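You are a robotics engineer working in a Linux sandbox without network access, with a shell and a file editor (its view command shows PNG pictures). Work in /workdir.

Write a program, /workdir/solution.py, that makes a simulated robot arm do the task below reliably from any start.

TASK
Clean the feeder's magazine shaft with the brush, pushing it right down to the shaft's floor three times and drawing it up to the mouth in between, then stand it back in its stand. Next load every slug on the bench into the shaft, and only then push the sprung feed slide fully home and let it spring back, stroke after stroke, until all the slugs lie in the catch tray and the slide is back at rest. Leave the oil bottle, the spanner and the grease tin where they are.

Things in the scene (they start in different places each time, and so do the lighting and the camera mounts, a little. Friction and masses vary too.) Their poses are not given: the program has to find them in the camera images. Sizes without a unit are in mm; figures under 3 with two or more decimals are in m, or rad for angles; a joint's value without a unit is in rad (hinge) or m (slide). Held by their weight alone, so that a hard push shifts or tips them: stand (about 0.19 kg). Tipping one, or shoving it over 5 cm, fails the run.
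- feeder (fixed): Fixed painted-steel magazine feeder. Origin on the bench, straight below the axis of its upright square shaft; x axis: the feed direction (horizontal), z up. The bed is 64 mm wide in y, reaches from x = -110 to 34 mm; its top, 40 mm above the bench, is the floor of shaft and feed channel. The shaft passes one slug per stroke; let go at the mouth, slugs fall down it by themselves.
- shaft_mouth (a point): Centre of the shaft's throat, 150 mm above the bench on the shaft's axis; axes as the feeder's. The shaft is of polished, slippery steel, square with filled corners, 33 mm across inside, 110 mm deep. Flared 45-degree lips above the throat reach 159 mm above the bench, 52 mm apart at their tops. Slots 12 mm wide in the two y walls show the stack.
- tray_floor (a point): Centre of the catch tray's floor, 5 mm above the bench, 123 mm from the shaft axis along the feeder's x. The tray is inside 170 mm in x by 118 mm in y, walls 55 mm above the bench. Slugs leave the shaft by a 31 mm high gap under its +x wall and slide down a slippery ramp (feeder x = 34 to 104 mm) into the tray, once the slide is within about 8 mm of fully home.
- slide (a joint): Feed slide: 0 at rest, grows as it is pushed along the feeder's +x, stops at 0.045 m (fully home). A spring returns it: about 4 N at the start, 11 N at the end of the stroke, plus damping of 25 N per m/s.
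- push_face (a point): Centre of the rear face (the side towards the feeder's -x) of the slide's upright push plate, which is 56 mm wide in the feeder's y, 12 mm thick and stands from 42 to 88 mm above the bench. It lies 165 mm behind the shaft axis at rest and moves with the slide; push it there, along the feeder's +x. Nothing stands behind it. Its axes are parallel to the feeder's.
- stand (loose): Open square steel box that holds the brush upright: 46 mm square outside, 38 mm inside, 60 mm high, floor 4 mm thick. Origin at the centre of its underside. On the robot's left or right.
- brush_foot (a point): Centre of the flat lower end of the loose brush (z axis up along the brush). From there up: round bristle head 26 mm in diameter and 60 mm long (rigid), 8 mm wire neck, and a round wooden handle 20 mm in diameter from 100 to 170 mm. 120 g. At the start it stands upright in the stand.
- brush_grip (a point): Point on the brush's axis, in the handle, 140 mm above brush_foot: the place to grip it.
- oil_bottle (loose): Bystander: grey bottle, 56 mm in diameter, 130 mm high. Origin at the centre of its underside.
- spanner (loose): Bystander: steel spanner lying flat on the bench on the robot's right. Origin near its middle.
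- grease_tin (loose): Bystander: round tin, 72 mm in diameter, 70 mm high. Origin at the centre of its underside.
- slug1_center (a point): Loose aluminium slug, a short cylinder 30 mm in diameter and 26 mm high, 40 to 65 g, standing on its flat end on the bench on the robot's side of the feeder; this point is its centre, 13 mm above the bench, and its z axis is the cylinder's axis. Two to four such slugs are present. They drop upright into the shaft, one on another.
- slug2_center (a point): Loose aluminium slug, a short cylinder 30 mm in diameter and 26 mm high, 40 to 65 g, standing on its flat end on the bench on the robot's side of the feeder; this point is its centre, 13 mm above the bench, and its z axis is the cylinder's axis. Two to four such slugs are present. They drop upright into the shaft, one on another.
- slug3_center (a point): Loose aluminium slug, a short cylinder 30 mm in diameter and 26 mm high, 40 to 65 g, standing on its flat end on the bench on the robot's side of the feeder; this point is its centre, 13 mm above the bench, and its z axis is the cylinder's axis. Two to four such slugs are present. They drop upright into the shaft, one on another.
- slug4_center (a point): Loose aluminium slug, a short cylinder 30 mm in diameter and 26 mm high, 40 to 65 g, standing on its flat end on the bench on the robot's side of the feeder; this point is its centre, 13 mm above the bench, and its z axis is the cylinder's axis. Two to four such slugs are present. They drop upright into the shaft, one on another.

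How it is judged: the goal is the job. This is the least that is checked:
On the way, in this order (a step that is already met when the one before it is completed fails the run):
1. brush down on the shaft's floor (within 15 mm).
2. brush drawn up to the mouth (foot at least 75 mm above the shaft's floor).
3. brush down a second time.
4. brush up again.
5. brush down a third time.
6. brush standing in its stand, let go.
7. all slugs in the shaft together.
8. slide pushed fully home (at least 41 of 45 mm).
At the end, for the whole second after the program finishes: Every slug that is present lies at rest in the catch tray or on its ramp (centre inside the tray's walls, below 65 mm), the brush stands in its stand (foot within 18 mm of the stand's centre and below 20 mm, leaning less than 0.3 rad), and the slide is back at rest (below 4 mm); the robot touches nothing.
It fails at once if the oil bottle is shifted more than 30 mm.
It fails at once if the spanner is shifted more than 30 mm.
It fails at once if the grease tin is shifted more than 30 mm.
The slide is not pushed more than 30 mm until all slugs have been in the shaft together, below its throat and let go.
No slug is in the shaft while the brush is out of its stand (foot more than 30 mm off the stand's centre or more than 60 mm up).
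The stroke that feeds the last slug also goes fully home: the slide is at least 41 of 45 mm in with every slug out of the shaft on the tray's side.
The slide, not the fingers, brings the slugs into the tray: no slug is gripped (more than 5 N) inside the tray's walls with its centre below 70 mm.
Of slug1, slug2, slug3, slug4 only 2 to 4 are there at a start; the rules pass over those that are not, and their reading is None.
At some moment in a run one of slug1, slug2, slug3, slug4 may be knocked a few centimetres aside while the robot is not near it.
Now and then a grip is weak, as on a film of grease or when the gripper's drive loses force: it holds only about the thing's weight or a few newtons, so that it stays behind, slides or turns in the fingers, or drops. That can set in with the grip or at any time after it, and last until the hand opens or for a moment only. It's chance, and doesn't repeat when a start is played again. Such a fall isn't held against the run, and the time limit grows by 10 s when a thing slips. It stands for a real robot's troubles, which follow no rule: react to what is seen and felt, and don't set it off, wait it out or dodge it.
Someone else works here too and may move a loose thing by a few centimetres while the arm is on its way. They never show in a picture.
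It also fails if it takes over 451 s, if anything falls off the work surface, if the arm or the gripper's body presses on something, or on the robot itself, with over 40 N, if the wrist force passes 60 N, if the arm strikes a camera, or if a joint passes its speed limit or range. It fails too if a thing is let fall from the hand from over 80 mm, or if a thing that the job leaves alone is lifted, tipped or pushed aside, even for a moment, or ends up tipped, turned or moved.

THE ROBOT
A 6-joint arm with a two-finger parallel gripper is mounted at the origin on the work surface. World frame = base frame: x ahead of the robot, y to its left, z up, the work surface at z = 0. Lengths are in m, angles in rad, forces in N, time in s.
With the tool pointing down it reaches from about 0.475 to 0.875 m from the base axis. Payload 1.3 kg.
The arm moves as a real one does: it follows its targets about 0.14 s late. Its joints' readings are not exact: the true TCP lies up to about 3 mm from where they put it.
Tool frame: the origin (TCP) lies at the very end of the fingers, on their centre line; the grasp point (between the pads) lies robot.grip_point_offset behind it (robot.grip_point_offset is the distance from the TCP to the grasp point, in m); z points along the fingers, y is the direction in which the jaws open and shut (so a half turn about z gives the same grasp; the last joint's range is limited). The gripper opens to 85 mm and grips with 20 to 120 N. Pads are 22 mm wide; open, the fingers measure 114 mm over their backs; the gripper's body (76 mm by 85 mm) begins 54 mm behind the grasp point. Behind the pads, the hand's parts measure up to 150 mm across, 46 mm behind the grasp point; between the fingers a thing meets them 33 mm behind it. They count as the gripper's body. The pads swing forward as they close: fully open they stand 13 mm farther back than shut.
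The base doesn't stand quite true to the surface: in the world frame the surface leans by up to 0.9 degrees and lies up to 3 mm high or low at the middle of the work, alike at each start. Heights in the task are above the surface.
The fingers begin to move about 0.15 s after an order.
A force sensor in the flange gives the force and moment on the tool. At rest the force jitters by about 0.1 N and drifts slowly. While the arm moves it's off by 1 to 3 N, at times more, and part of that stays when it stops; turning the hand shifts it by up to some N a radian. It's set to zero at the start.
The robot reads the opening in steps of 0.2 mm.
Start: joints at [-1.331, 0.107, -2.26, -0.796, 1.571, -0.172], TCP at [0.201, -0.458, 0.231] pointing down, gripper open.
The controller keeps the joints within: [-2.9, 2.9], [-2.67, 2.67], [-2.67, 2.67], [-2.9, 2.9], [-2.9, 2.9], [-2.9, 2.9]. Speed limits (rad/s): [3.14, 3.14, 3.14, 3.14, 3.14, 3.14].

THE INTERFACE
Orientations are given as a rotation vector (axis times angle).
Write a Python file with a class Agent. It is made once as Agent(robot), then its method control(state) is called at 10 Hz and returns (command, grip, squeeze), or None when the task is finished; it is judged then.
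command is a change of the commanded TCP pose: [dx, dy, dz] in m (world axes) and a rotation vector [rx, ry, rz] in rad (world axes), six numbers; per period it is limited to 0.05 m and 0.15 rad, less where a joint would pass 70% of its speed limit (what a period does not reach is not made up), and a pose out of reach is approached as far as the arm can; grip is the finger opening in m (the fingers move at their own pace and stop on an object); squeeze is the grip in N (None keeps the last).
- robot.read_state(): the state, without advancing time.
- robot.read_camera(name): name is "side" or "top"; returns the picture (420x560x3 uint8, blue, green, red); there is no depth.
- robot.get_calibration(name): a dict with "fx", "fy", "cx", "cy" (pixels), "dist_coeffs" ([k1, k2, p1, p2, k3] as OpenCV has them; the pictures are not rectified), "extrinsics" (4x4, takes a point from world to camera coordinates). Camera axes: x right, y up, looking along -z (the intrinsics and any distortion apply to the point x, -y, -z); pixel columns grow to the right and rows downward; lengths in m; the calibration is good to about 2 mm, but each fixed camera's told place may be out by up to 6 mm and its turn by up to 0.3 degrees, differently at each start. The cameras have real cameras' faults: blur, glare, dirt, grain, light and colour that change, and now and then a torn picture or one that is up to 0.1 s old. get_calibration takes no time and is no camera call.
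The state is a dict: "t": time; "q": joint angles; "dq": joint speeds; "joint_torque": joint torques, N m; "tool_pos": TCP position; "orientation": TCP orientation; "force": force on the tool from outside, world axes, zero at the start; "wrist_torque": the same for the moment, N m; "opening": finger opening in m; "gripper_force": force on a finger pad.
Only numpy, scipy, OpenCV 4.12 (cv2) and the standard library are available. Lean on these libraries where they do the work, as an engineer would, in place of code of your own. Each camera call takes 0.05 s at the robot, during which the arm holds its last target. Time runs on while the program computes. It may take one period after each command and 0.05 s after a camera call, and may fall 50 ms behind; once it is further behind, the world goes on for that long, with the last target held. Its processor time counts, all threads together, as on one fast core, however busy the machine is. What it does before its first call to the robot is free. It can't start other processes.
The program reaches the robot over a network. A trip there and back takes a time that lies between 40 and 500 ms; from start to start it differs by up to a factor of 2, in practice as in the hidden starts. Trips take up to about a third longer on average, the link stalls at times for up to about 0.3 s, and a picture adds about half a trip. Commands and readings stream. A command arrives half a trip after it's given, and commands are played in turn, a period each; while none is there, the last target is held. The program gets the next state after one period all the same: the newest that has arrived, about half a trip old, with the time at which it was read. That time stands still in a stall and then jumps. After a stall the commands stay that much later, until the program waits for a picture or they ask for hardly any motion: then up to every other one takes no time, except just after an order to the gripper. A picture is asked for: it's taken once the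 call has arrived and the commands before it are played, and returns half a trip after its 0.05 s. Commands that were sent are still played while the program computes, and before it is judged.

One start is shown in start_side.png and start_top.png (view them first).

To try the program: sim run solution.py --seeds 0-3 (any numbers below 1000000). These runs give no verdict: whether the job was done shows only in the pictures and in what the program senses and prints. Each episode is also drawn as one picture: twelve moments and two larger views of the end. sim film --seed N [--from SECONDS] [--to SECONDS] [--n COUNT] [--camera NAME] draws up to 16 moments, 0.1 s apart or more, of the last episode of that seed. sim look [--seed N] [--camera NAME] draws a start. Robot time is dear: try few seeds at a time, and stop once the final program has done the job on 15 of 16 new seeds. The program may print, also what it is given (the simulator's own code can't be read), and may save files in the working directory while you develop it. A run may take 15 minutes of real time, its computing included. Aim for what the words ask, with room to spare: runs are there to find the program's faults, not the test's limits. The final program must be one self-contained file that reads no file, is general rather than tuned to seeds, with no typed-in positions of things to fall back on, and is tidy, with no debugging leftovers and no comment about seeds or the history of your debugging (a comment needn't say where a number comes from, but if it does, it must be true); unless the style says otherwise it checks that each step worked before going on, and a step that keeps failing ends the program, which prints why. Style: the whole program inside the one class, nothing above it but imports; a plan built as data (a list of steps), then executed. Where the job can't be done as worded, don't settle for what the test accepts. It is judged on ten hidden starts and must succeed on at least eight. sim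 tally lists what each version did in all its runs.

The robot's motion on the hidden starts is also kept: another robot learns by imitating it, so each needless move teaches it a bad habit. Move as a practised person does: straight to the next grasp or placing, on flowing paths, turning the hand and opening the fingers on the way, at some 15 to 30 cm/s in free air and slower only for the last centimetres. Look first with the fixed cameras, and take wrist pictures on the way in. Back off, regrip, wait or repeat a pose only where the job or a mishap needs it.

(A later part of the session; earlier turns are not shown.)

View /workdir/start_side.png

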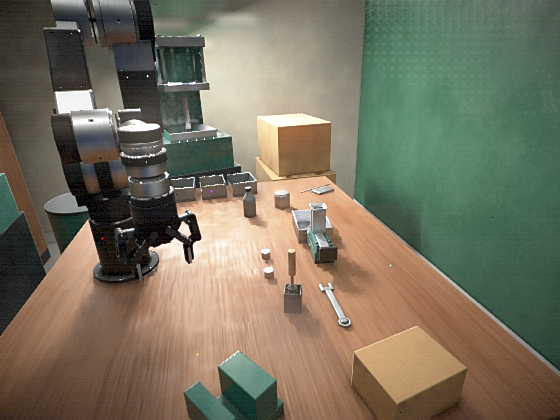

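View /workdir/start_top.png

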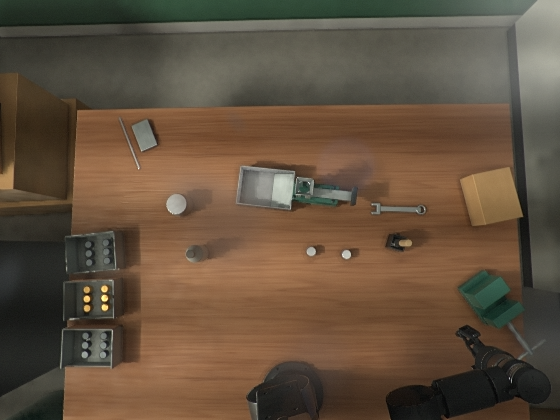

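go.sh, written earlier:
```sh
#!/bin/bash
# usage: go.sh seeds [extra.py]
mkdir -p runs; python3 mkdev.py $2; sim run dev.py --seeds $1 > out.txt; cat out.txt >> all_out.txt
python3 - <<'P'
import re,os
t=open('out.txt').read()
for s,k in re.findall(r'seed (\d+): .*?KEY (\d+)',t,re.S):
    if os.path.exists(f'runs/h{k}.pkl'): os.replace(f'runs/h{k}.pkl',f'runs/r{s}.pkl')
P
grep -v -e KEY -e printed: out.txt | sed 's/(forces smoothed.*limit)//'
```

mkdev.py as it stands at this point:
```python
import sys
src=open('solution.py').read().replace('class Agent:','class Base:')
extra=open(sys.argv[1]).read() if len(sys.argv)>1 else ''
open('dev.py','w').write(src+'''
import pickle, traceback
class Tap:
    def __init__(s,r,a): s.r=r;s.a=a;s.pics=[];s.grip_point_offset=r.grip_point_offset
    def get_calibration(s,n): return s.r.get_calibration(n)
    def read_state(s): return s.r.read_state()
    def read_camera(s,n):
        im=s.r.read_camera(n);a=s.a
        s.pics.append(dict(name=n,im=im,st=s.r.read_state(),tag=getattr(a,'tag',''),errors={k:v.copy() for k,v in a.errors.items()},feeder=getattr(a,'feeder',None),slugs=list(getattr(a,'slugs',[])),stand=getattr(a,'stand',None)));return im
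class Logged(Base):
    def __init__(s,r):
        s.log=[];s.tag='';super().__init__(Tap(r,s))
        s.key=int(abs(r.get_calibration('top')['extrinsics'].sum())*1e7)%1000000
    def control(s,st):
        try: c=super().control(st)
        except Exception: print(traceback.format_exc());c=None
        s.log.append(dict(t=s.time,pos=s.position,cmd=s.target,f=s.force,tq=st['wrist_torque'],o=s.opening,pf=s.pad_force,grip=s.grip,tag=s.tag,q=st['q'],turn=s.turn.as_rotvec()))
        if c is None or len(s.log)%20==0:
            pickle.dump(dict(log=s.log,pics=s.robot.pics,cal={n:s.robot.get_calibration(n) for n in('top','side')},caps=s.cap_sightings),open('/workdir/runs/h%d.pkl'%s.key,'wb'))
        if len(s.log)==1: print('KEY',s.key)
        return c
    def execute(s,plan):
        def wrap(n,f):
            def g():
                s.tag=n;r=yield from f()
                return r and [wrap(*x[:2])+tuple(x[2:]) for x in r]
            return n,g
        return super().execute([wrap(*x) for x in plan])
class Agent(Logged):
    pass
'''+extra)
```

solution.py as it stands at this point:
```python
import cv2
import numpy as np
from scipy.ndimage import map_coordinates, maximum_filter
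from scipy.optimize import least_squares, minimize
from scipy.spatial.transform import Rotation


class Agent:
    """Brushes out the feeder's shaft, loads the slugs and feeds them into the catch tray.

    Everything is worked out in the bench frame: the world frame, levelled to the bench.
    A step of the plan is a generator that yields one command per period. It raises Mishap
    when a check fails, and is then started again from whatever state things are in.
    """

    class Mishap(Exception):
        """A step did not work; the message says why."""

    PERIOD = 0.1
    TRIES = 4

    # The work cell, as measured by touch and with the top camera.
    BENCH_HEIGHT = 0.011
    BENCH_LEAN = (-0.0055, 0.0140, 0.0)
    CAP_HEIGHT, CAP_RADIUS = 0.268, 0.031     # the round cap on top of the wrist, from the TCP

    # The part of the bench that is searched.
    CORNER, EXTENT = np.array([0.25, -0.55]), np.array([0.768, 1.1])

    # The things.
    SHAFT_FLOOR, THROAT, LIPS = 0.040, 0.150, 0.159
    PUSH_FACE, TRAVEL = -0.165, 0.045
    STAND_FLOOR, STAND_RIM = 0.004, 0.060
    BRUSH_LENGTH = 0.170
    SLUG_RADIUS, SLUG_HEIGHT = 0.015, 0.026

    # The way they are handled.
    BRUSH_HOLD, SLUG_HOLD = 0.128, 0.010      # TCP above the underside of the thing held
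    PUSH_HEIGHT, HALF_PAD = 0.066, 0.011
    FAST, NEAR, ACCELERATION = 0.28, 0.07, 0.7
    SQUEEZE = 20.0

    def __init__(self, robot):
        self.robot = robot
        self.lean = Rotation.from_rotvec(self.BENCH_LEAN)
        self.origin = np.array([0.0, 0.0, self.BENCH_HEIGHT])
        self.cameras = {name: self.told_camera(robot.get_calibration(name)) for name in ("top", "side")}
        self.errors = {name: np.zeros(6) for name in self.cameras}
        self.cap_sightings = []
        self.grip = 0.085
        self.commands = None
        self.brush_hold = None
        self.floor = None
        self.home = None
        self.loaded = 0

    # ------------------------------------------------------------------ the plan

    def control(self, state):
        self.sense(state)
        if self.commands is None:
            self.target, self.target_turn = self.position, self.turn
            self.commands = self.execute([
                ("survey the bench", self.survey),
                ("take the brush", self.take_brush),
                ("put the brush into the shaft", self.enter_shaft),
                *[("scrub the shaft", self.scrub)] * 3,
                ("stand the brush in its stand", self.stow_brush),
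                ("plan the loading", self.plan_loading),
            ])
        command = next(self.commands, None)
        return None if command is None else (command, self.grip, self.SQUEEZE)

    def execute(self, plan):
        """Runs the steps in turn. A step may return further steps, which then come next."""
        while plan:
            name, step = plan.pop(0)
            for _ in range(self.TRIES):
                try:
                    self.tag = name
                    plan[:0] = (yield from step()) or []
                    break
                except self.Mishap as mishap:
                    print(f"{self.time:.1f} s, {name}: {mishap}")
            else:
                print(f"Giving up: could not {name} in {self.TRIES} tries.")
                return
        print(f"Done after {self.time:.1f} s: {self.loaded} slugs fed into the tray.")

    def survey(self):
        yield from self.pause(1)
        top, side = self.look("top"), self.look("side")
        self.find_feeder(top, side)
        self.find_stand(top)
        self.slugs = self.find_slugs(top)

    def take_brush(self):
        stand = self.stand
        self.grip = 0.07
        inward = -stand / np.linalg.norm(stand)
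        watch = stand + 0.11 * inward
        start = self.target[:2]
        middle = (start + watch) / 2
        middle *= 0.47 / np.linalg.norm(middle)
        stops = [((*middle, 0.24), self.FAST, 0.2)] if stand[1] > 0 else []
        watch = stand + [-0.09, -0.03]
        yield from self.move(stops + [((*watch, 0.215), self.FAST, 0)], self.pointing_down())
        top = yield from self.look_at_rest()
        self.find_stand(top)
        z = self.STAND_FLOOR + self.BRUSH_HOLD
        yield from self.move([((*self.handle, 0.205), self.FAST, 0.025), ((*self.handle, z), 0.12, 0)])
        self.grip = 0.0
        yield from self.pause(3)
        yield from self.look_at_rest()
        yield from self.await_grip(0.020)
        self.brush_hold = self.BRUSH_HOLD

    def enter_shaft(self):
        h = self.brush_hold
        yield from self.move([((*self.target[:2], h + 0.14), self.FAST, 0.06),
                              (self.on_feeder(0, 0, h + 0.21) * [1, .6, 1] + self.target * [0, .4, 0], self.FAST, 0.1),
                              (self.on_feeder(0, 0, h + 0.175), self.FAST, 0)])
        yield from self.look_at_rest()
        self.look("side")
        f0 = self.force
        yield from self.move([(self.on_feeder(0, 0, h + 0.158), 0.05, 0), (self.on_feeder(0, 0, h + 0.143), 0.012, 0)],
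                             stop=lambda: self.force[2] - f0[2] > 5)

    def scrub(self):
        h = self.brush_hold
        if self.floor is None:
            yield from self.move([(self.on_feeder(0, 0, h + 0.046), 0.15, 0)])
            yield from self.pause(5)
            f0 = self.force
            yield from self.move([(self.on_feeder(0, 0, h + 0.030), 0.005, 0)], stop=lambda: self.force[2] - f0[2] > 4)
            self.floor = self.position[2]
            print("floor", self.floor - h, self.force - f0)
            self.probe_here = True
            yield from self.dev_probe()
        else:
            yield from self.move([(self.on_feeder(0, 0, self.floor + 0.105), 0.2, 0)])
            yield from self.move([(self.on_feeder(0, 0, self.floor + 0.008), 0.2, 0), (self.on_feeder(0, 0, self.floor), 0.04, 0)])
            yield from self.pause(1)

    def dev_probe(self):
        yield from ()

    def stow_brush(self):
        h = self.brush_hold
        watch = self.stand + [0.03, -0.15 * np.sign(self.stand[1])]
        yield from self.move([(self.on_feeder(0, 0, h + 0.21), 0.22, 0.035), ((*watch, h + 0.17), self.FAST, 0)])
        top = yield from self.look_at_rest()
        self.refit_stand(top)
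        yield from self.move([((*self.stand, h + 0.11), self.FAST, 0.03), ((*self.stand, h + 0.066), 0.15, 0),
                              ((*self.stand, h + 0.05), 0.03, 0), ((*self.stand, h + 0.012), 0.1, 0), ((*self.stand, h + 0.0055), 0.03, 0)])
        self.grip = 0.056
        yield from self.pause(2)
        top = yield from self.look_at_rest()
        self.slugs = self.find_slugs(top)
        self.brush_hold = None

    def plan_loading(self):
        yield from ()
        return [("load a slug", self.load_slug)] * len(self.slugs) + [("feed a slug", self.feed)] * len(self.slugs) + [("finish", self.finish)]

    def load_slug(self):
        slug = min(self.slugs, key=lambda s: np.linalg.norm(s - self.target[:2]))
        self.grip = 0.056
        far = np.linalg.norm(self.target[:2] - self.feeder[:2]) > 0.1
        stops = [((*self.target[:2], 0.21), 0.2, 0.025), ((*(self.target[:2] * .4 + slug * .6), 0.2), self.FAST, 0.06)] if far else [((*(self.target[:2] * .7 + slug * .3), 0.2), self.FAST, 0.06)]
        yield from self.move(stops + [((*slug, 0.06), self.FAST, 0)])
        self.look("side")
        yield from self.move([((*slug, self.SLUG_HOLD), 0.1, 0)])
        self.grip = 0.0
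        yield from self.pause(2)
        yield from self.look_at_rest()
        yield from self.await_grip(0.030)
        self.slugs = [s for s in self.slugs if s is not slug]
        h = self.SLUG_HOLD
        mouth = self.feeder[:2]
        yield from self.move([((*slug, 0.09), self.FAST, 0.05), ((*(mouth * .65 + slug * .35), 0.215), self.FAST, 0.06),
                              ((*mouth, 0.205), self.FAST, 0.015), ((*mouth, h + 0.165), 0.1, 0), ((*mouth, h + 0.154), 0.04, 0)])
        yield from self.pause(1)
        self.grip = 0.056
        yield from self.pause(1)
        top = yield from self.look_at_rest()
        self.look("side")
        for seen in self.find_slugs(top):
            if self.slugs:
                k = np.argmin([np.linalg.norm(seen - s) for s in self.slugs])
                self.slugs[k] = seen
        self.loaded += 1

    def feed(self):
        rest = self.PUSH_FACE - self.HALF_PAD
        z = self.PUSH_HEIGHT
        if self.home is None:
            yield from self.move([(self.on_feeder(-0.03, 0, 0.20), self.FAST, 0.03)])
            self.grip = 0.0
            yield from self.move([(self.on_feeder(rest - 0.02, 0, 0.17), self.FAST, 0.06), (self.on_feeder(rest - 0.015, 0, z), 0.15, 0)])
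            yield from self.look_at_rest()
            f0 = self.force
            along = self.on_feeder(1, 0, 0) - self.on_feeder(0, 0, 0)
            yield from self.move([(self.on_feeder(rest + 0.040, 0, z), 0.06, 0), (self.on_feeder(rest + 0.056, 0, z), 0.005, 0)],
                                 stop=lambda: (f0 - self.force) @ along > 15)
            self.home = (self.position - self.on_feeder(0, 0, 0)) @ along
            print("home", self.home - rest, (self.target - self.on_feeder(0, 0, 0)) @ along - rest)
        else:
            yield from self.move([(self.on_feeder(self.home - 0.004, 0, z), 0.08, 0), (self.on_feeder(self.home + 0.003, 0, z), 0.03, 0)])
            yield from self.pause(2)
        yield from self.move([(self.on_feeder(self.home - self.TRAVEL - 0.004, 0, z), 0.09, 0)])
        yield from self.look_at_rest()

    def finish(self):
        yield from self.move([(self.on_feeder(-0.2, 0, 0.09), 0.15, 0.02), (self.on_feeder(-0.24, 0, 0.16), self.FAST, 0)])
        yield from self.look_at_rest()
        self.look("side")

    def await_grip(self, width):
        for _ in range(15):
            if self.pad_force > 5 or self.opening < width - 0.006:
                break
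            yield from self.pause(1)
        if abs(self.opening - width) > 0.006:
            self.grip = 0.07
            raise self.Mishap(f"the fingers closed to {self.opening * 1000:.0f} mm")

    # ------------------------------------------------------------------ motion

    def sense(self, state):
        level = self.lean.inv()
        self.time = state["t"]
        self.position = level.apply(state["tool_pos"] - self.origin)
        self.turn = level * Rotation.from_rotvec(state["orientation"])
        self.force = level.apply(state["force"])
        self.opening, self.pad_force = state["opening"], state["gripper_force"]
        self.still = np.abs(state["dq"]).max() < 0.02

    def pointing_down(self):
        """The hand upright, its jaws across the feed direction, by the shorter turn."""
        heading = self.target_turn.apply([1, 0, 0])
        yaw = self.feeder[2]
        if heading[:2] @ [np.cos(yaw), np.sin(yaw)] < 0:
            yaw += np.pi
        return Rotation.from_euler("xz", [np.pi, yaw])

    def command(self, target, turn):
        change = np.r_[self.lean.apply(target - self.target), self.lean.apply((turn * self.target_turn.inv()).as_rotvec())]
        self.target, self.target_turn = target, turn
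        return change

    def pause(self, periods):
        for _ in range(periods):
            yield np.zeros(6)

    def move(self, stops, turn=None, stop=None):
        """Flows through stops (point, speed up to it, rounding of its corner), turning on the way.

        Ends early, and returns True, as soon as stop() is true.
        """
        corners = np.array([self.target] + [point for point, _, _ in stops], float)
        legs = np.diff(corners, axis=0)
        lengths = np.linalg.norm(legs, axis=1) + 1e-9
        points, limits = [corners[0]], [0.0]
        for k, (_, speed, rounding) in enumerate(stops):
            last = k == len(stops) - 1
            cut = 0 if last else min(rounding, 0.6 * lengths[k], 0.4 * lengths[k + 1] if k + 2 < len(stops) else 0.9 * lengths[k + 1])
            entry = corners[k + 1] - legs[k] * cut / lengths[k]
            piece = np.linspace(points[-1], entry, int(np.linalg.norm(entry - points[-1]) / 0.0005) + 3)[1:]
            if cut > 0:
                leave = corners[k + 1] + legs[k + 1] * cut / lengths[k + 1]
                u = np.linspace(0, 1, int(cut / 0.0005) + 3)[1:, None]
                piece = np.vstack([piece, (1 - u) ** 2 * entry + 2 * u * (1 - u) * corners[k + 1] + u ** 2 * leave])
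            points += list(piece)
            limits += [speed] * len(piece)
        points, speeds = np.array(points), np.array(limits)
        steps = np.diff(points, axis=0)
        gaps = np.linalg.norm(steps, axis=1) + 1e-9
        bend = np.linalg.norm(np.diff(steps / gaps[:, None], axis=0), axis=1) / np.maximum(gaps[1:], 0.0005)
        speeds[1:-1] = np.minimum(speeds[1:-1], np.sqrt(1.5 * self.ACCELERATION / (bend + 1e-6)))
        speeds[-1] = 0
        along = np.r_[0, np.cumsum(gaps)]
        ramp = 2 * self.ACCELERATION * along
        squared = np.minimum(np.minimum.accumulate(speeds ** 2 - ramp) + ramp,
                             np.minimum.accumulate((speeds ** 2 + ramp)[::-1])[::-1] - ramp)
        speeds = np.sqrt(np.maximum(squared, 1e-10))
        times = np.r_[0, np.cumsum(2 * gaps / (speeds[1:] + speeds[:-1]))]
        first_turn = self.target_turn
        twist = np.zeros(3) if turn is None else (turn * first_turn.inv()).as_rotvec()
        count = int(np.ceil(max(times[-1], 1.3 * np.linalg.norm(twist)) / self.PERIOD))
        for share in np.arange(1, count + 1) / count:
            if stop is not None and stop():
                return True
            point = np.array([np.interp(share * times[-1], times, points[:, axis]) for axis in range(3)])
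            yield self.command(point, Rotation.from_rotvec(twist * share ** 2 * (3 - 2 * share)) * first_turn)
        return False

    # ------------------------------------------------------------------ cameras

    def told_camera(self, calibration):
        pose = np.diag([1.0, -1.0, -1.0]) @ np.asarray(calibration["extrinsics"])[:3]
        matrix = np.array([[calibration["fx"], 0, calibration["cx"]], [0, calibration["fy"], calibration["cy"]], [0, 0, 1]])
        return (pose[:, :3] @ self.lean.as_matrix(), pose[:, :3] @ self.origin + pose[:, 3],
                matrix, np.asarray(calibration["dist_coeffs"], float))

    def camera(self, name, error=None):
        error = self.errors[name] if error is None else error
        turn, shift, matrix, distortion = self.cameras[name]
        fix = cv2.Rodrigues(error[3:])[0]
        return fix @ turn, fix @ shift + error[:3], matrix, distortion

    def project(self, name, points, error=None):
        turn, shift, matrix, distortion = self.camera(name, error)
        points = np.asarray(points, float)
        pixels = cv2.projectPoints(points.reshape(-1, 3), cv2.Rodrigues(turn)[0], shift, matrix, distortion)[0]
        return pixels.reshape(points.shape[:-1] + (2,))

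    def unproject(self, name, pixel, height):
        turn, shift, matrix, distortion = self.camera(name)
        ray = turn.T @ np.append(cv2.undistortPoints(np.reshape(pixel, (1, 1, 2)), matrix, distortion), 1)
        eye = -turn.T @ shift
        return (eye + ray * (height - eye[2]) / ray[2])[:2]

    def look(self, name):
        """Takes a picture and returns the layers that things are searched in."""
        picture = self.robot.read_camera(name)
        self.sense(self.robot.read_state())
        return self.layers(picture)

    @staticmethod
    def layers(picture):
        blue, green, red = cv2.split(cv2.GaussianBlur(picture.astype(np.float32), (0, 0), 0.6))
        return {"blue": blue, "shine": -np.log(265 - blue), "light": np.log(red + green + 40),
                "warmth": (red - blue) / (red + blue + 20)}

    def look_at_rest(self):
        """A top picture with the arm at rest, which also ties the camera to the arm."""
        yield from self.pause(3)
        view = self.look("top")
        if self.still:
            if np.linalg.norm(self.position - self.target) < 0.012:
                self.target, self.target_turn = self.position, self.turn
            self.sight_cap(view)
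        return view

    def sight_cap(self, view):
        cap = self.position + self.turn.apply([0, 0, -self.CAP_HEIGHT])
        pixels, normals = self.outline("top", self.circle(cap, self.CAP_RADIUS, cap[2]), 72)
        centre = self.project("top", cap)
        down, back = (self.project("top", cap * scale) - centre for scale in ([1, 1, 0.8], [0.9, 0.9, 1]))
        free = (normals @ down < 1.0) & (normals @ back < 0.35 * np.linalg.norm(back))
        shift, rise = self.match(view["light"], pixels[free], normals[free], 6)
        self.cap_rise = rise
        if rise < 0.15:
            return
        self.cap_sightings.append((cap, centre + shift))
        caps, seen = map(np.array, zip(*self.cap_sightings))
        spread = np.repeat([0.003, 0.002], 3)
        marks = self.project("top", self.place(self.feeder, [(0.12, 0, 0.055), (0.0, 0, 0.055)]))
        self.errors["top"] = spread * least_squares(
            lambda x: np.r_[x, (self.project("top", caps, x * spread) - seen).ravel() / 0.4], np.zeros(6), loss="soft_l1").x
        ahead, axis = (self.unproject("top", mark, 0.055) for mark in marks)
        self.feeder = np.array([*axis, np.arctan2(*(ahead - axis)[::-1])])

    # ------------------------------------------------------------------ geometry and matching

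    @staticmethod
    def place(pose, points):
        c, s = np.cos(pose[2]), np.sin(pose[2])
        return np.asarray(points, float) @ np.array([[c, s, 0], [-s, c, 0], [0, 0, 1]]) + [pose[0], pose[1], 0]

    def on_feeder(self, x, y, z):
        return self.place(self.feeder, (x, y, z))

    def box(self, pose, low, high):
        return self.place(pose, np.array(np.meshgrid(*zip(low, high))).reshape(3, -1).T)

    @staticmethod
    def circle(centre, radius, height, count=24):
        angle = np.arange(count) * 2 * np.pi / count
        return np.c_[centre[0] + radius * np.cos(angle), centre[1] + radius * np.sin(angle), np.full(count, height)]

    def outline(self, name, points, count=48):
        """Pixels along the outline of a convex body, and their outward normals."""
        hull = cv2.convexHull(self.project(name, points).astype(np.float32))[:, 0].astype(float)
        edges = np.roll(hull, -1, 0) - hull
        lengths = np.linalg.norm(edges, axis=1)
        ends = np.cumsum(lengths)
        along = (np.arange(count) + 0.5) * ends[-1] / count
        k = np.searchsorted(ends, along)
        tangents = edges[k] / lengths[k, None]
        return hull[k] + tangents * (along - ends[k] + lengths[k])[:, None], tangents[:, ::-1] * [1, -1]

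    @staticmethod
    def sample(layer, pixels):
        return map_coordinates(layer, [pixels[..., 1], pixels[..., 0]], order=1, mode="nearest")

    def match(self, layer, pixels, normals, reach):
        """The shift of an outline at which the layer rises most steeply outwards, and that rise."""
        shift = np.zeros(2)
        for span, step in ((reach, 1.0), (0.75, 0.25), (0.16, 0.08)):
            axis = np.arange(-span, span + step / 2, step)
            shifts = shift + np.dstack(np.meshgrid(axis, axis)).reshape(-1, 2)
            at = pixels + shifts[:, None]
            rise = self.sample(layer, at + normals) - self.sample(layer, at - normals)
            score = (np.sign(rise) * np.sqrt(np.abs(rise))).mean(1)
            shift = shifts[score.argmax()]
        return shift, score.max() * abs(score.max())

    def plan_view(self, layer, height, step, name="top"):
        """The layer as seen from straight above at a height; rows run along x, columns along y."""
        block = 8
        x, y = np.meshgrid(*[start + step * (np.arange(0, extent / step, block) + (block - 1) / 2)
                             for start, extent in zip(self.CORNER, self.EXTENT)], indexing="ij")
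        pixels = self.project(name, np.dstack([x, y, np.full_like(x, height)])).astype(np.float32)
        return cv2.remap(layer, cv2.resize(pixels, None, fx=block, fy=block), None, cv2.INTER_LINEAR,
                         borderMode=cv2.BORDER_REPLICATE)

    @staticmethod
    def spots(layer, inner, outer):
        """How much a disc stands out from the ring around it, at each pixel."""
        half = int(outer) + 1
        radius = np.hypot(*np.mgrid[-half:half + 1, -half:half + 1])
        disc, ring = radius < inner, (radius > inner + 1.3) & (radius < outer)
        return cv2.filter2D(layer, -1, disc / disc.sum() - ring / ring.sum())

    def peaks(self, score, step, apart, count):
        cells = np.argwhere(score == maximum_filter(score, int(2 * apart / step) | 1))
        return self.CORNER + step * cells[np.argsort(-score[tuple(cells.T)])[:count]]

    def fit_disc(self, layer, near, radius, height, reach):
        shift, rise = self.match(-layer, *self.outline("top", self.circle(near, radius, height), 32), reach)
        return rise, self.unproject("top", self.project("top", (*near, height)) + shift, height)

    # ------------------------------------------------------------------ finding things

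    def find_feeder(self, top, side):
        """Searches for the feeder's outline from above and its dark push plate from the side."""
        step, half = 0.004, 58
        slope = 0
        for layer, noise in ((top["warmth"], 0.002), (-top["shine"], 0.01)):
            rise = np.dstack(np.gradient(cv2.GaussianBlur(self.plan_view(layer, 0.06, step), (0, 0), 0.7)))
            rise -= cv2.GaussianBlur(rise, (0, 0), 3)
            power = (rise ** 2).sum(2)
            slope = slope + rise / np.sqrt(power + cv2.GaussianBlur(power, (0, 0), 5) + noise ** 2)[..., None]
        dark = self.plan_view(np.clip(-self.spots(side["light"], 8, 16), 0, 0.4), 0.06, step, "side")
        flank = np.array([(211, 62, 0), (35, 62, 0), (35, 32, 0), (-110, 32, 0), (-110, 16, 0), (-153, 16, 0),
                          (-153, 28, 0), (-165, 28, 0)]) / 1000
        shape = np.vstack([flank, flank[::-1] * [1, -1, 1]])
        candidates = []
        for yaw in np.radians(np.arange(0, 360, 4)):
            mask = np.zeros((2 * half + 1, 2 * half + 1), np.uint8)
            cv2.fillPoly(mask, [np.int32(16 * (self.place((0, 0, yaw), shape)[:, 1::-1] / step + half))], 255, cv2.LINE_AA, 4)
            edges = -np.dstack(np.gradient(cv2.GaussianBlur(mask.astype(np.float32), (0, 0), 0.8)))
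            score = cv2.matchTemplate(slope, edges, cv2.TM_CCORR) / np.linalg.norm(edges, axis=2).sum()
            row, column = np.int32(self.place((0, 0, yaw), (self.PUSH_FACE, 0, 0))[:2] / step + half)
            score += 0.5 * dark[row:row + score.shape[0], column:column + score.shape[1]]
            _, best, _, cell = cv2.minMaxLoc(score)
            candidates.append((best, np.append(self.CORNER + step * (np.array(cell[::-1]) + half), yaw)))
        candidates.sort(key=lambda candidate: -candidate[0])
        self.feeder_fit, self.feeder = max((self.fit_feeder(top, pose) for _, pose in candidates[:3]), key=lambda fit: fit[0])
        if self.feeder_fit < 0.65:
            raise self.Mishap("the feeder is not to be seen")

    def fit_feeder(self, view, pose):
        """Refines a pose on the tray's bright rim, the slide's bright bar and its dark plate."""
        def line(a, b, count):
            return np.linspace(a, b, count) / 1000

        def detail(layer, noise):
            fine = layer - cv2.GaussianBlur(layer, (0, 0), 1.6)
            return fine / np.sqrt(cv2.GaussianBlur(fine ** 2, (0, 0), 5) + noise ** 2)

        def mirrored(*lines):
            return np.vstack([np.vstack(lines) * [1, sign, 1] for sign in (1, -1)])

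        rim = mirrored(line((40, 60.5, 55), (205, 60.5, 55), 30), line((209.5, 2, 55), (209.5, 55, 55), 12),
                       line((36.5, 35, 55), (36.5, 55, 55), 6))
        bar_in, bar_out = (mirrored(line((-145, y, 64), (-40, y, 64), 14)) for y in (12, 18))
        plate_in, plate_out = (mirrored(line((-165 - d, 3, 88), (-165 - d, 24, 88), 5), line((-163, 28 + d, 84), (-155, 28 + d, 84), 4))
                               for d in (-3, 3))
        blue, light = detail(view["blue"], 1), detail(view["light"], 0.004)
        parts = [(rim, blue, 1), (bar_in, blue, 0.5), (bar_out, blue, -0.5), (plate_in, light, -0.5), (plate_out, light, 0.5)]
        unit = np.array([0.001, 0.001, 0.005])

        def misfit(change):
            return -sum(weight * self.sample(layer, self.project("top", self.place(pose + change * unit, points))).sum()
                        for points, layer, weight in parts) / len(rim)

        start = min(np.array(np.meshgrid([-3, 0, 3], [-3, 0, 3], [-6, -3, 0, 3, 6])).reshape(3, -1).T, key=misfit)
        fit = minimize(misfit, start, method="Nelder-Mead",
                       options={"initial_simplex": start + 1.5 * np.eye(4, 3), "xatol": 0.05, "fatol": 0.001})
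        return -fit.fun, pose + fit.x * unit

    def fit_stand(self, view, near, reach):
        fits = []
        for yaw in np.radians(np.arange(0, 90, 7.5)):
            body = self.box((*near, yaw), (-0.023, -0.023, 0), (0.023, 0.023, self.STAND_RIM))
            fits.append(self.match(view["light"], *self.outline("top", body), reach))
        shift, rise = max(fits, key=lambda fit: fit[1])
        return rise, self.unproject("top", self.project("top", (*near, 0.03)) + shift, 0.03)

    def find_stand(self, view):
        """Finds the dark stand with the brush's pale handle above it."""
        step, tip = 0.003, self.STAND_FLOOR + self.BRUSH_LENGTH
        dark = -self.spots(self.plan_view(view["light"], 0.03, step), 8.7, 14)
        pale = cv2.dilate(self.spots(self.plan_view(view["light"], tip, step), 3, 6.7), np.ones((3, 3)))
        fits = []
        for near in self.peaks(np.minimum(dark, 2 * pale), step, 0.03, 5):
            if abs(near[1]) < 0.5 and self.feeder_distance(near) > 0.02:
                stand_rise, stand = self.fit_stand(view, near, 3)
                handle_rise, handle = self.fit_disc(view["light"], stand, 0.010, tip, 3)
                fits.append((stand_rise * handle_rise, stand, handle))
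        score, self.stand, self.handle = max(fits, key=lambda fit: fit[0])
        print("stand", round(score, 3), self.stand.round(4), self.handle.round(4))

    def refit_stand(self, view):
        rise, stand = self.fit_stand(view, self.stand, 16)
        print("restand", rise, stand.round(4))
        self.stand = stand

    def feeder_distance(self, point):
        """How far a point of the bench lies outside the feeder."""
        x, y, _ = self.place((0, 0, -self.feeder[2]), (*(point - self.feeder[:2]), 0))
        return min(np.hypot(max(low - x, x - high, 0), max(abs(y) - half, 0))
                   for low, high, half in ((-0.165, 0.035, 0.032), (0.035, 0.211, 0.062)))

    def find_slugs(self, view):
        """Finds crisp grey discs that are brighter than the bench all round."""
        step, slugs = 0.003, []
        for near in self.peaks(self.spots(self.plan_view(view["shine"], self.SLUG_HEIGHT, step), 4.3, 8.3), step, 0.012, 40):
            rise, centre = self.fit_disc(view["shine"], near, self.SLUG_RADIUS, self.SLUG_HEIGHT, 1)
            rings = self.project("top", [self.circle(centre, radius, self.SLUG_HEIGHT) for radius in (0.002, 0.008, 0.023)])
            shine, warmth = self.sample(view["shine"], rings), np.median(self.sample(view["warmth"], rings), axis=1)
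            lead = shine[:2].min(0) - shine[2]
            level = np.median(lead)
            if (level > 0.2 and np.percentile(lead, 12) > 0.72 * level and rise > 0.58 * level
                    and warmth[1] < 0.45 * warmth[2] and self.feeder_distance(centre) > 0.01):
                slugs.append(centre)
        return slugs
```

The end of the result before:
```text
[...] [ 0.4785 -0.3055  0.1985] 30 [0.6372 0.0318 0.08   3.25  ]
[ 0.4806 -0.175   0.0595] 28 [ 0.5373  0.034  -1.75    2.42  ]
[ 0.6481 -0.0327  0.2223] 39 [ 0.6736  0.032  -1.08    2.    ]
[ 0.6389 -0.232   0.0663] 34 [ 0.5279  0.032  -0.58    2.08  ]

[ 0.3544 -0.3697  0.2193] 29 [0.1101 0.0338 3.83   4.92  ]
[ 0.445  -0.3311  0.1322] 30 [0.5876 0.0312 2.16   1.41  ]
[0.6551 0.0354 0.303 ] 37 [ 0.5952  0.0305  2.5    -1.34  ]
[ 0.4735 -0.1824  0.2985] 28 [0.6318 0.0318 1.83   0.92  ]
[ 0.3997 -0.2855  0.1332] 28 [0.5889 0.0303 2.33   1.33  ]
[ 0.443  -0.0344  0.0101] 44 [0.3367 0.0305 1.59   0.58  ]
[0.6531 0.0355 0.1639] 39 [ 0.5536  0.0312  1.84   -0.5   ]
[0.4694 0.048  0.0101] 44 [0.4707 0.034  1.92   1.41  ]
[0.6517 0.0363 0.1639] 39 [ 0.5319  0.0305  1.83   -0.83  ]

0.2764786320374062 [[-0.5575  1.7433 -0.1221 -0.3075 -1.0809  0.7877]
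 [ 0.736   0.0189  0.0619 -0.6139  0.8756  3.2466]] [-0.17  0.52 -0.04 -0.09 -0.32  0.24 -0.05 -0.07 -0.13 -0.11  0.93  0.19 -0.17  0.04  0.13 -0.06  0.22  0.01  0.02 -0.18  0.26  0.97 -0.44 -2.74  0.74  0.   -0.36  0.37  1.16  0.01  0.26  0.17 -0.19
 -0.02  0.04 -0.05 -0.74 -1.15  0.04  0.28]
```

```bash
cd /workdir; sim film --seed 5 --from 56.4 --to 58 --n 6 --camera top; sim film --seed 5 --from 56.4 --to 58 --n 6 --camera side; ls pics
```

View /workdir/pics/film_29_5.png

```text
picture: /workdir/pics/part_0_5.png
picture: /workdir/pics/part_1_5.png
film_27_17.png
film_29_0.png
film_29_5.png
look_1.png
look_2.png
look_3.png
part_0_5.png
part_1_5.png
```

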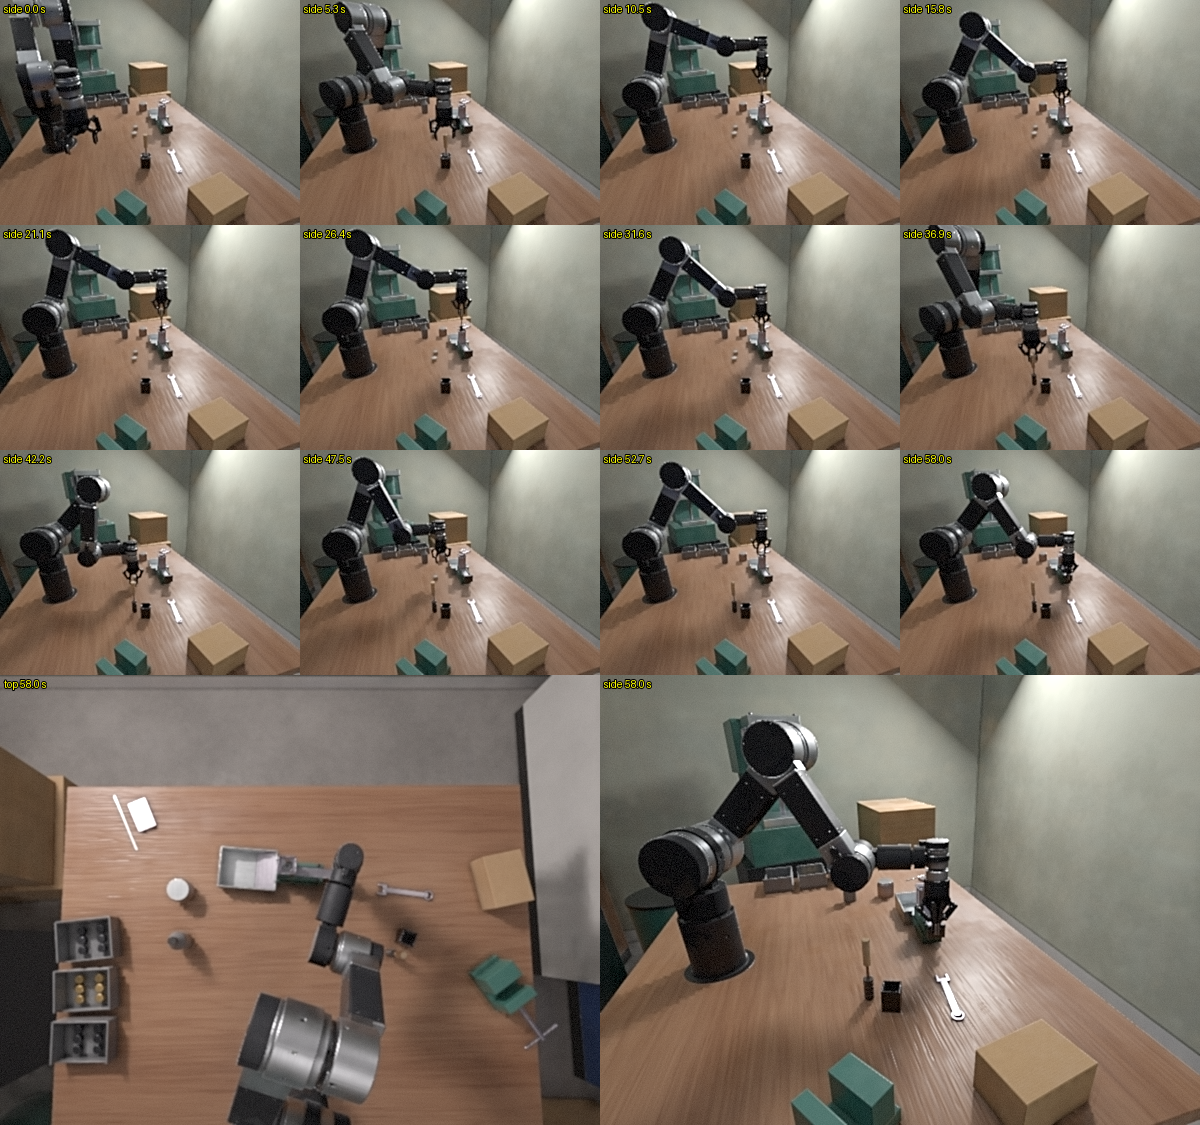

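```bash
cd /workdir; python3 - <<'E'
import cv2,numpy as np,pickle
a=cv2.imread('pics/part_0_5.png');print(a.shape)
d=pickle.load(open('runs/r5.pkl','rb'))
o=[cv2.resize(p['im'][150:215,230:340],None,fx=8,fy=8,interpolation=cv2.INTER_CUBIC) for p in d['pics'] if p['name']=='top' and 42<p['st']['t']<43 or 49<p['st']['t']<50]
s=[cv2.resize(p['im'][175:240,250:360],None,fx=8,fy=8,interpolation=cv2.INTER_CUBIC) for p in d['pics'] if p['name']=='side' and p['st']['t']>45.6][::2]
cv2.imwrite('z.png',np.vstack([np.hstack(o),np.hstack(s)]))
E
```

View /workdir/z.png

View /workdir/pics/part_0_5.png

```text
(600, 1200, 3)
```

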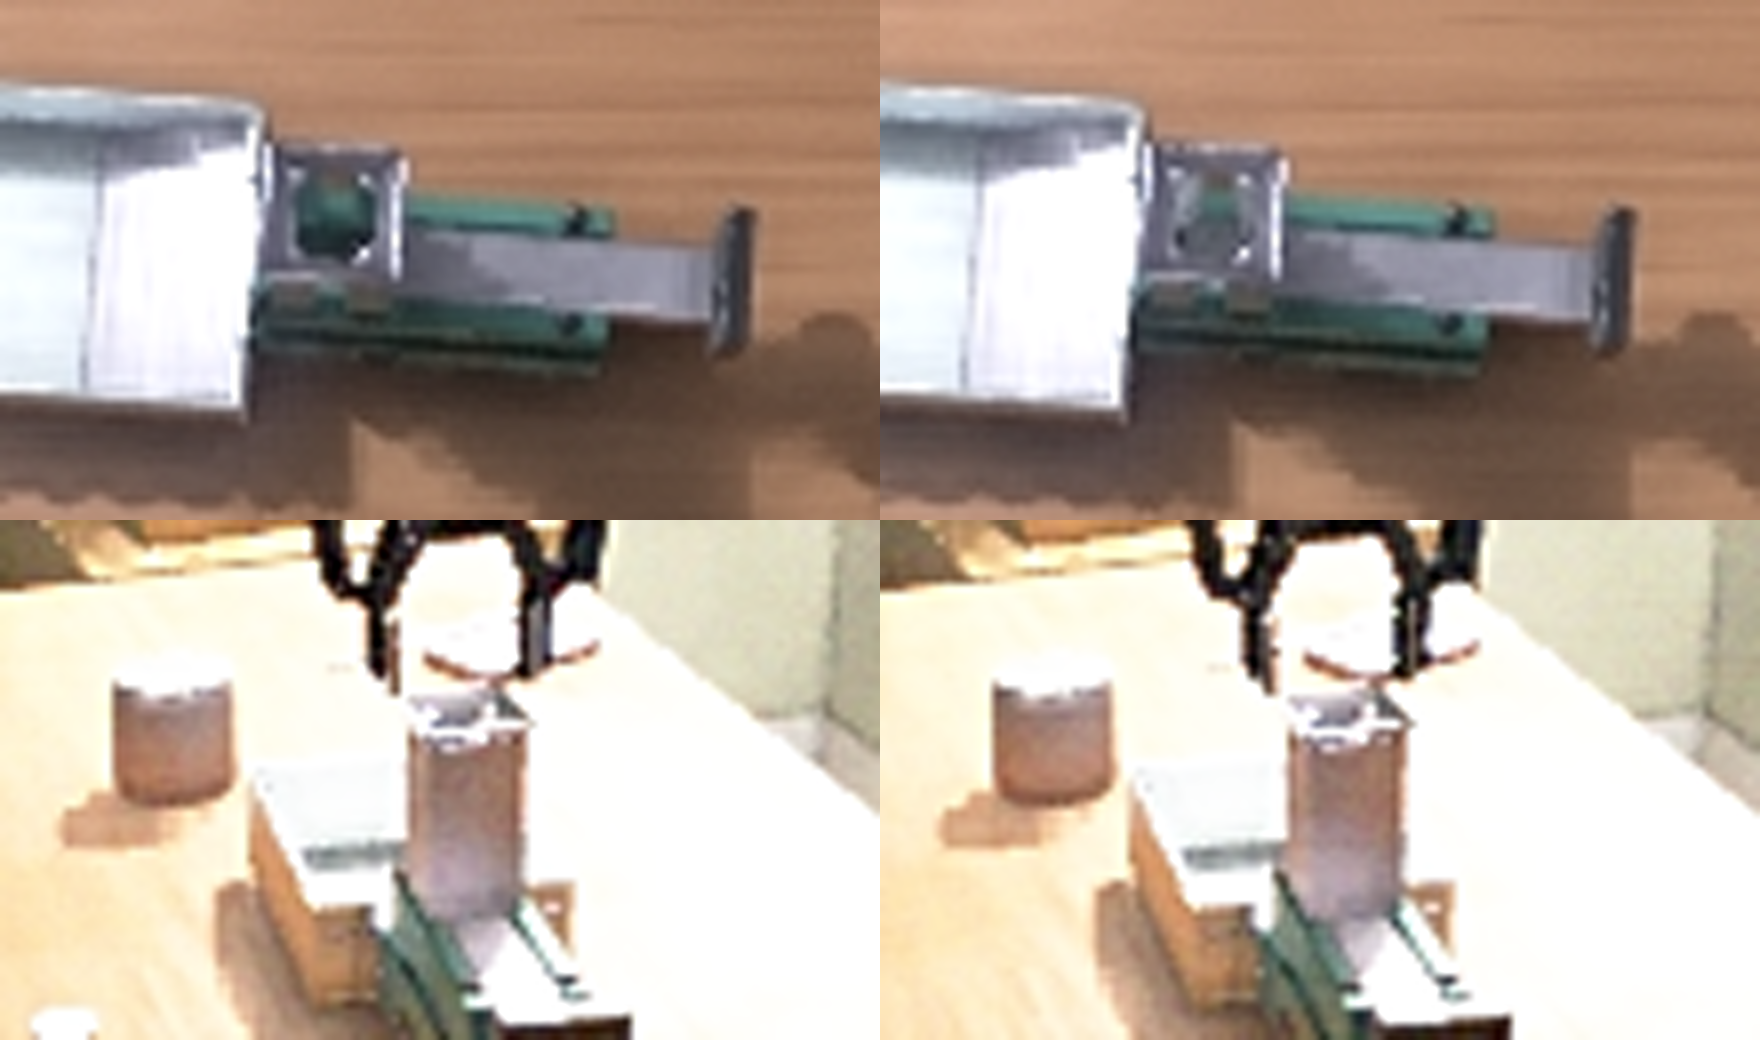

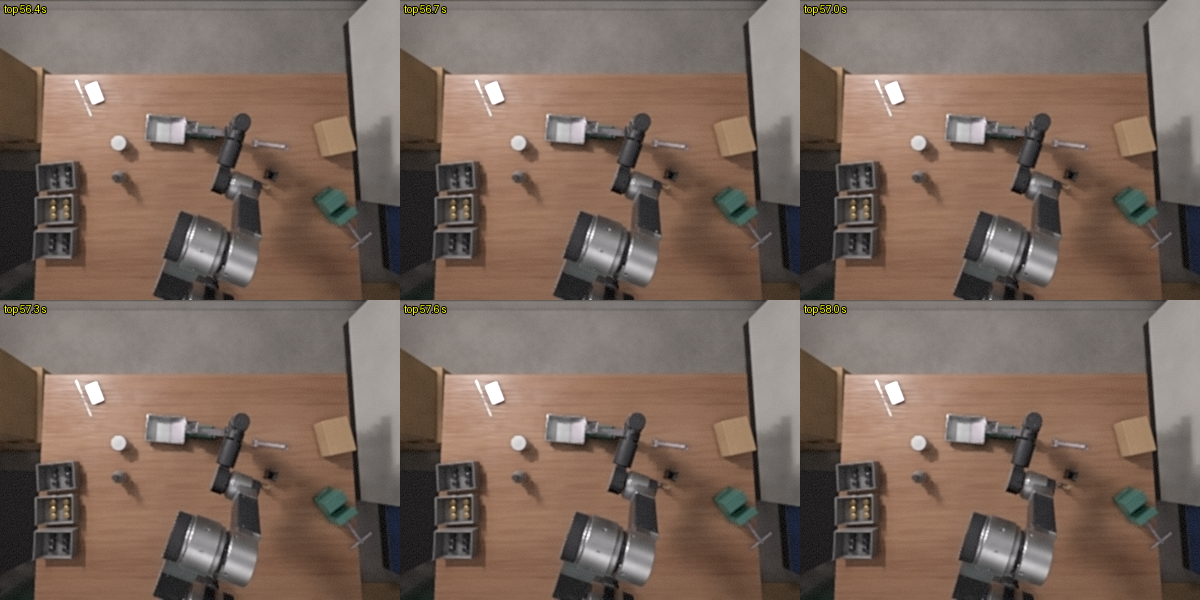

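```bash
cd /workdir; python3 - <<'E'
s=open('solution.py').read()
def rep(a,b,new):
    global s
    i=s.index(a);j=s.index(b,i);s=s[:i]+new+s[j:]
s=s.replace("0.268, 0.031 ","0.275, 0.0312")
rep("    def take_brush","    def enter_shaft",'''    def take_brush(self):
        self.grip = 0.07
        turn = self.pointing_down()
        z = self.STAND_FLOOR + self.BRUSH_HOLD
        sights = np.vstack([self.circle(self.stand, 0.034, 0.03, 8), self.circle(self.stand, 0.015, 0.174, 8)])
        watch = self.watch_point(self.stand, 0.205, sights, turn)
        middle = (self.target[:2] + watch[:2]) / 2
        middle *= max(1, 0.44 / np.linalg.norm(middle))
        yield from self.move([((*middle, 0.23), self.FAST, 0.25), (watch, self.FAST, 0)], turn)
        top = yield from self.look_at_rest()
        self.find_stand(top)
        yield from self.move([((*self.handle, 0.2), self.FAST, 0.025), ((*self.handle, z), 0.12, 0)])
        self.grip = 0.0
        yield from self.pause(1)
        yield from self.look_at_rest()
        yield from self.await_grip(0.020)
        self.brush_hold = self.BRUSH_HOLD
        print("inhand", (self.handle - self.position[:2]).round(4))

''')
s=s.replace('''        watch = self.stand + [0.03, -0.15 * np.sign(self.stand[1])]
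''','''        watch = self.watch_point(self.stand, h + 0.11, self.circle(self.stand, 0.034, 0.03, 8), self.target_turn)
''').replace("((*watch, h + 0.17), self.FAST, 0)])","((*(self.feeder[:2] + watch[:2]) / 2, h + 0.19), self.FAST, 0.1), (watch, self.FAST, 0)])")
s=s.replace("    def told_camera(",'''    def hidden(self, points, tcp, turn):
        """Which points the arm would hide from the top camera. The arm is taken as a chain of balls."""
        azimuth = np.arctan2(tcp[1], tcp[0]) - np.arcsin(0.086 / np.hypot(tcp[0], tcp[1]))
        reach = np.sqrt(tcp[0] ** 2 + tcp[1] ** 2 - 0.086 ** 2)
        arm = [((0, 0, 0.10), (0, 0, 0.25), 0.043), ((0, 0, 0.235), (-0.21, 0, 0.235), 0.036),
               ((-0.21, 0, 0.235), (-0.21, -0.12, 0.235), 0.06), ((-0.21, -0.1, 0.235), (0.18 - reach, -0.1, 0.7 - tcp[2]), 0.055)]
        hand = [((0, -0.057, -0.07), (0, 0.057, -0.07), 0.02), ((0, -0.04, -0.005), (0, -0.057, -0.07), 0.015),
                ((0, 0.04, -0.005), (0, 0.057, -0.07), 0.015), ((0, 0, -0.03), (0, 0, self.brush_hold or -0.03), 0.014)]
        balls = np.vstack([self.place((*tcp[:2], azimuth), np.linspace(a, b, 9)) + [0, 0, tcp[2]] for a, b, _ in arm]
                          + [tcp + turn.apply(np.linspace(a, b, 9)) for a, b, _ in hand])
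        radii = np.repeat([radius for _, _, radius in arm + hand], 9)
        rotation, shift, _, _ = self.camera("top")
        eye = -rotation.T @ shift
        rays = np.reshape(points, (-1, 3)) - eye
        rays /= np.linalg.norm(rays, axis=1)[:, None]
        return (np.linalg.norm(np.cross(balls - eye, rays[:, None]), axis=2) < radii).any(1)

    def watch_point(self, goal, height, sights, turn):
        """A place close to the goal and on the way to it, from which the arm leaves the sights in view."""
        places = np.vstack([self.circle(goal, radius, height, 16) for radius in np.arange(0.02, 0.22, 0.015)])
        cost = np.linalg.norm(places[:, :2] - self.target[:2], axis=1) + 1.5 * np.linalg.norm(places[:, :2] - goal, axis=1)
        for place in places[np.argsort(cost)]:
            if np.hypot(*place[:2]) > 0.42 and not self.hidden(sights, place, turn).any():
                print("watch", (place[:2] - goal).round(3))
                return place
        raise self.Mishap("there is no clear view")

    def told_camera(''')
rep("        if self.still:","    def sight_cap",'''        if self.still:
            self.rests += 1
            if np.linalg.norm(self.position - self.target) < 0.012:
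                gain = max(1 / self.rests, 0.3)
                self.target = self.target + gain * (self.position - self.target)
                self.target_turn = Rotation.from_rotvec(gain * (self.turn * self.target_turn.inv()).as_rotvec()) * self.target_turn
            self.sight_cap(view)
        return view

''')
s=s.replace("        self.cap_sightings = []\n","        self.cap_sightings = []\n        self.rests = 0\n        self.upright = None\n")
s=s.replace("        if rise < 0.15:","        if rise < 0.25 or np.linalg.norm(down) < 8:")
s=s.replace("(0.0, 0, 0.055)]))\n","(0.0, 0, 0.055)]))\n        handle = self.project('top', (*self.handle, .174))\n")
s=s.replace("        ahead, axis = (","        self.handle = self.unproject('top', handle, .174)\n        ahead, axis = (")
s=s.replace("        first_turn = self.target_turn\n        twist = np.zeros(3) if turn is None else (turn * first_turn.inv()).as_rotvec()",
"        first_turn = self.target_turn\n        self.aim = self.aim if turn is None else turn\n        twist = (self.aim * first_turn.inv()).as_rotvec()")
s=s.replace("self.target, self.target_turn = self.position, self.turn\n            self.commands","self.target, self.target_turn, self.aim = self.position, self.turn, self.turn\n            self.commands")
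open('solution.py','w').write(s)
E
cat > x_probe.py <<'E'
class Agent(Logged):
    def sense(s,st):
        super().sense(st);s.tq=st['wrist_torque']
    def dev_probe(s):
        h=s.brush_hold
        yield from s.move([(s.on_feeder(0,0,h+.14),.15,0)])
        c=s.target.copy();R0=s.aim;res=[]
        for k in range(2):
          for ax in ((0,1) if k==0 else (1,)):
            r=[]
            for sg in (1,-1):
                d=np.zeros(3);d[ax]=sg
                yield from s.pause(7);f0=s.tq
                yield from s.move([(c+d*.009,.003,0)],stop=lambda:(s.tq-f0)@np.cross([0,0,1],d)>.13)
                r.append((s.position-c)@d)
                yield from s.move([(c,.03,0)])
            res.append((r[0]-r[1])/2);c[ax]+=res[-1];print('probe',k,ax,np.round(r,4))
          if k==0: yield from s.move([(c,.03,0)],Rotation.from_rotvec([0,0,np.pi/2])*R0);cy=c[1]
        print('TRUE',c[0].round(5),c[1].round(5),'rel y',round(cy,5),'vision',s.feeder.round(4),'err',s.errors['top'].round(4))
        yield from s.look_at_rest()
        yield from s.move([(s.on_feeder(0,0,h+.2),.15,0)],R0)
        for p in ((.6,.25,.3),(.45,.25,.35),(.75,-.2,.3),(.5,-.3,.35)):
            yield from s.move([(p,.28,0)]);yield from s.look_at_rest()
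        raise SystemError
E
sed -i 's/except Exception: print/except SystemError: c=None\n        except Exception: print/' mkdev.py
./go.sh 0-3 x_probe.py
```

```text
seed 0: ran (44.21 s, 0.57 s of it while the program computed)
  peaks : {'wrist_N': 11.81, 'joint_speed': 0.35}
    stand 0.117 [0.4779 0.3553] [0.4761 0.3591]
    watch [-0.014  0.014]
    stand 0.103 [0.4695 0.355 ] [0.4679 0.3586]
    inhand [ 0.0001 -0.0005]
    floor 0.03990943642793934 [-2.80549224  0.50269324  6.40614647]
    probe 0 0 [-0.0003  0.0003]
    probe 0 1 [0.0025 0.0015]
    probe 1 1 [-0.0004 -0.0002]
    TRUE 0.64585 -0.02044 rel y -0.02031 vision [ 0.6461 -0.0208  1.3885] err [ 0.0009 -0.0057 -0.0012  0.0011 -0.0002  0.0027]
seed 1: ran (51.5 s, 0.53 s of it while the program computed)
  peaks : {'wrist_N': 10.63, 'joint_speed': 0.35}; upsets: ['slug2 knocked at 40.1 s']
    stand 0.185 [0.468  0.3088] [0.4692 0.3074]
    watch [-0.032  0.013]
    stand 0.166 [0.4696 0.3029] [0.4756 0.3019]
    inhand [-0.0004 -0.0007]
    floor 0.03983912266423051 [-0.91668743 -0.07313092  4.73609087]
    probe 0 0 [0.0057 0.0022]
    probe 0 1 [0.0029 0.005 ]
    probe 1 1 [0.0064 0.0011]
    TRUE 0.64739 0.04869 rel y 0.04606 vision [0.6457 0.0471 1.7419] err [-0.003   0.0051 -0.0019 -0.0009 -0.0018  0.0004]
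seed 2: ran (43.97 s, 0.56 s of it while the program computed)
  peaks : {'wrist_N': 9.79, 'joint_speed': 0.35}
    stand 0.225 [0.4623 0.3377] [0.4622 0.3406]
    watch [-0.025  0.025]
    stand 0.188 [0.4587 0.3353] [0.4587 0.339 ]
    inhand [-0.0012  0.001 ]
    floor 0.03989335451086251 [-2.20515589  1.10309906  5.07939885]
    probe 0 0 [0.0007 0.001 ]
    probe 0 1 [0.0005 0.0004]
    probe 1 1 [0.0016 0.0022]
    TRUE 0.63776 -0.01645 rel y -0.01618 vision [ 0.6379 -0.0162  1.4155] err [ 0.0022 -0.004  -0.0046  0.0012  0.0004  0.0003]
seed 3: ran (50.73 s, 0.55 s of it while the program computed)
  peaks : {'wrist_N': 11.09, 'joint_speed': 0.35}; upsets: ['slug1 was moved 25 mm at 3.0 s', 'slug4 knocked at 33.4 s']
    stand 0.212 [0.4852 0.3015] [0.4851 0.3046]
    watch [-0.025  0.025]
    stand 0.18 [0.4839 0.3054] [0.4838 0.3094]
    inhand [-0.0008 -0.0005]
    floor 0.042008232421318736 [-0.73915172 -0.22546866  6.15493846]
    probe 0 0 [0.0063 0.0015]
    probe 0 1 [0.0035 0.0042]
    probe 1 1 [0.0049 0.0024]
    TRUE 0.63422 -0.02364 rel y -0.02492 vision [ 0.6318 -0.0246  1.6005] err [ 0.0038 -0.0016 -0.0006  0.0005  0.0008 -0.0005]
seed 0 drawn, picture: /workdir/pics/film_33_0.png
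seed 1 drawn, picture: /workdir/pics/film_33_1.png
seed 2 drawn, picture: /workdir/pics/film_33_2.png
seed 3 drawn, picture: /workdir/pics/film_33_3.png
4 run
```

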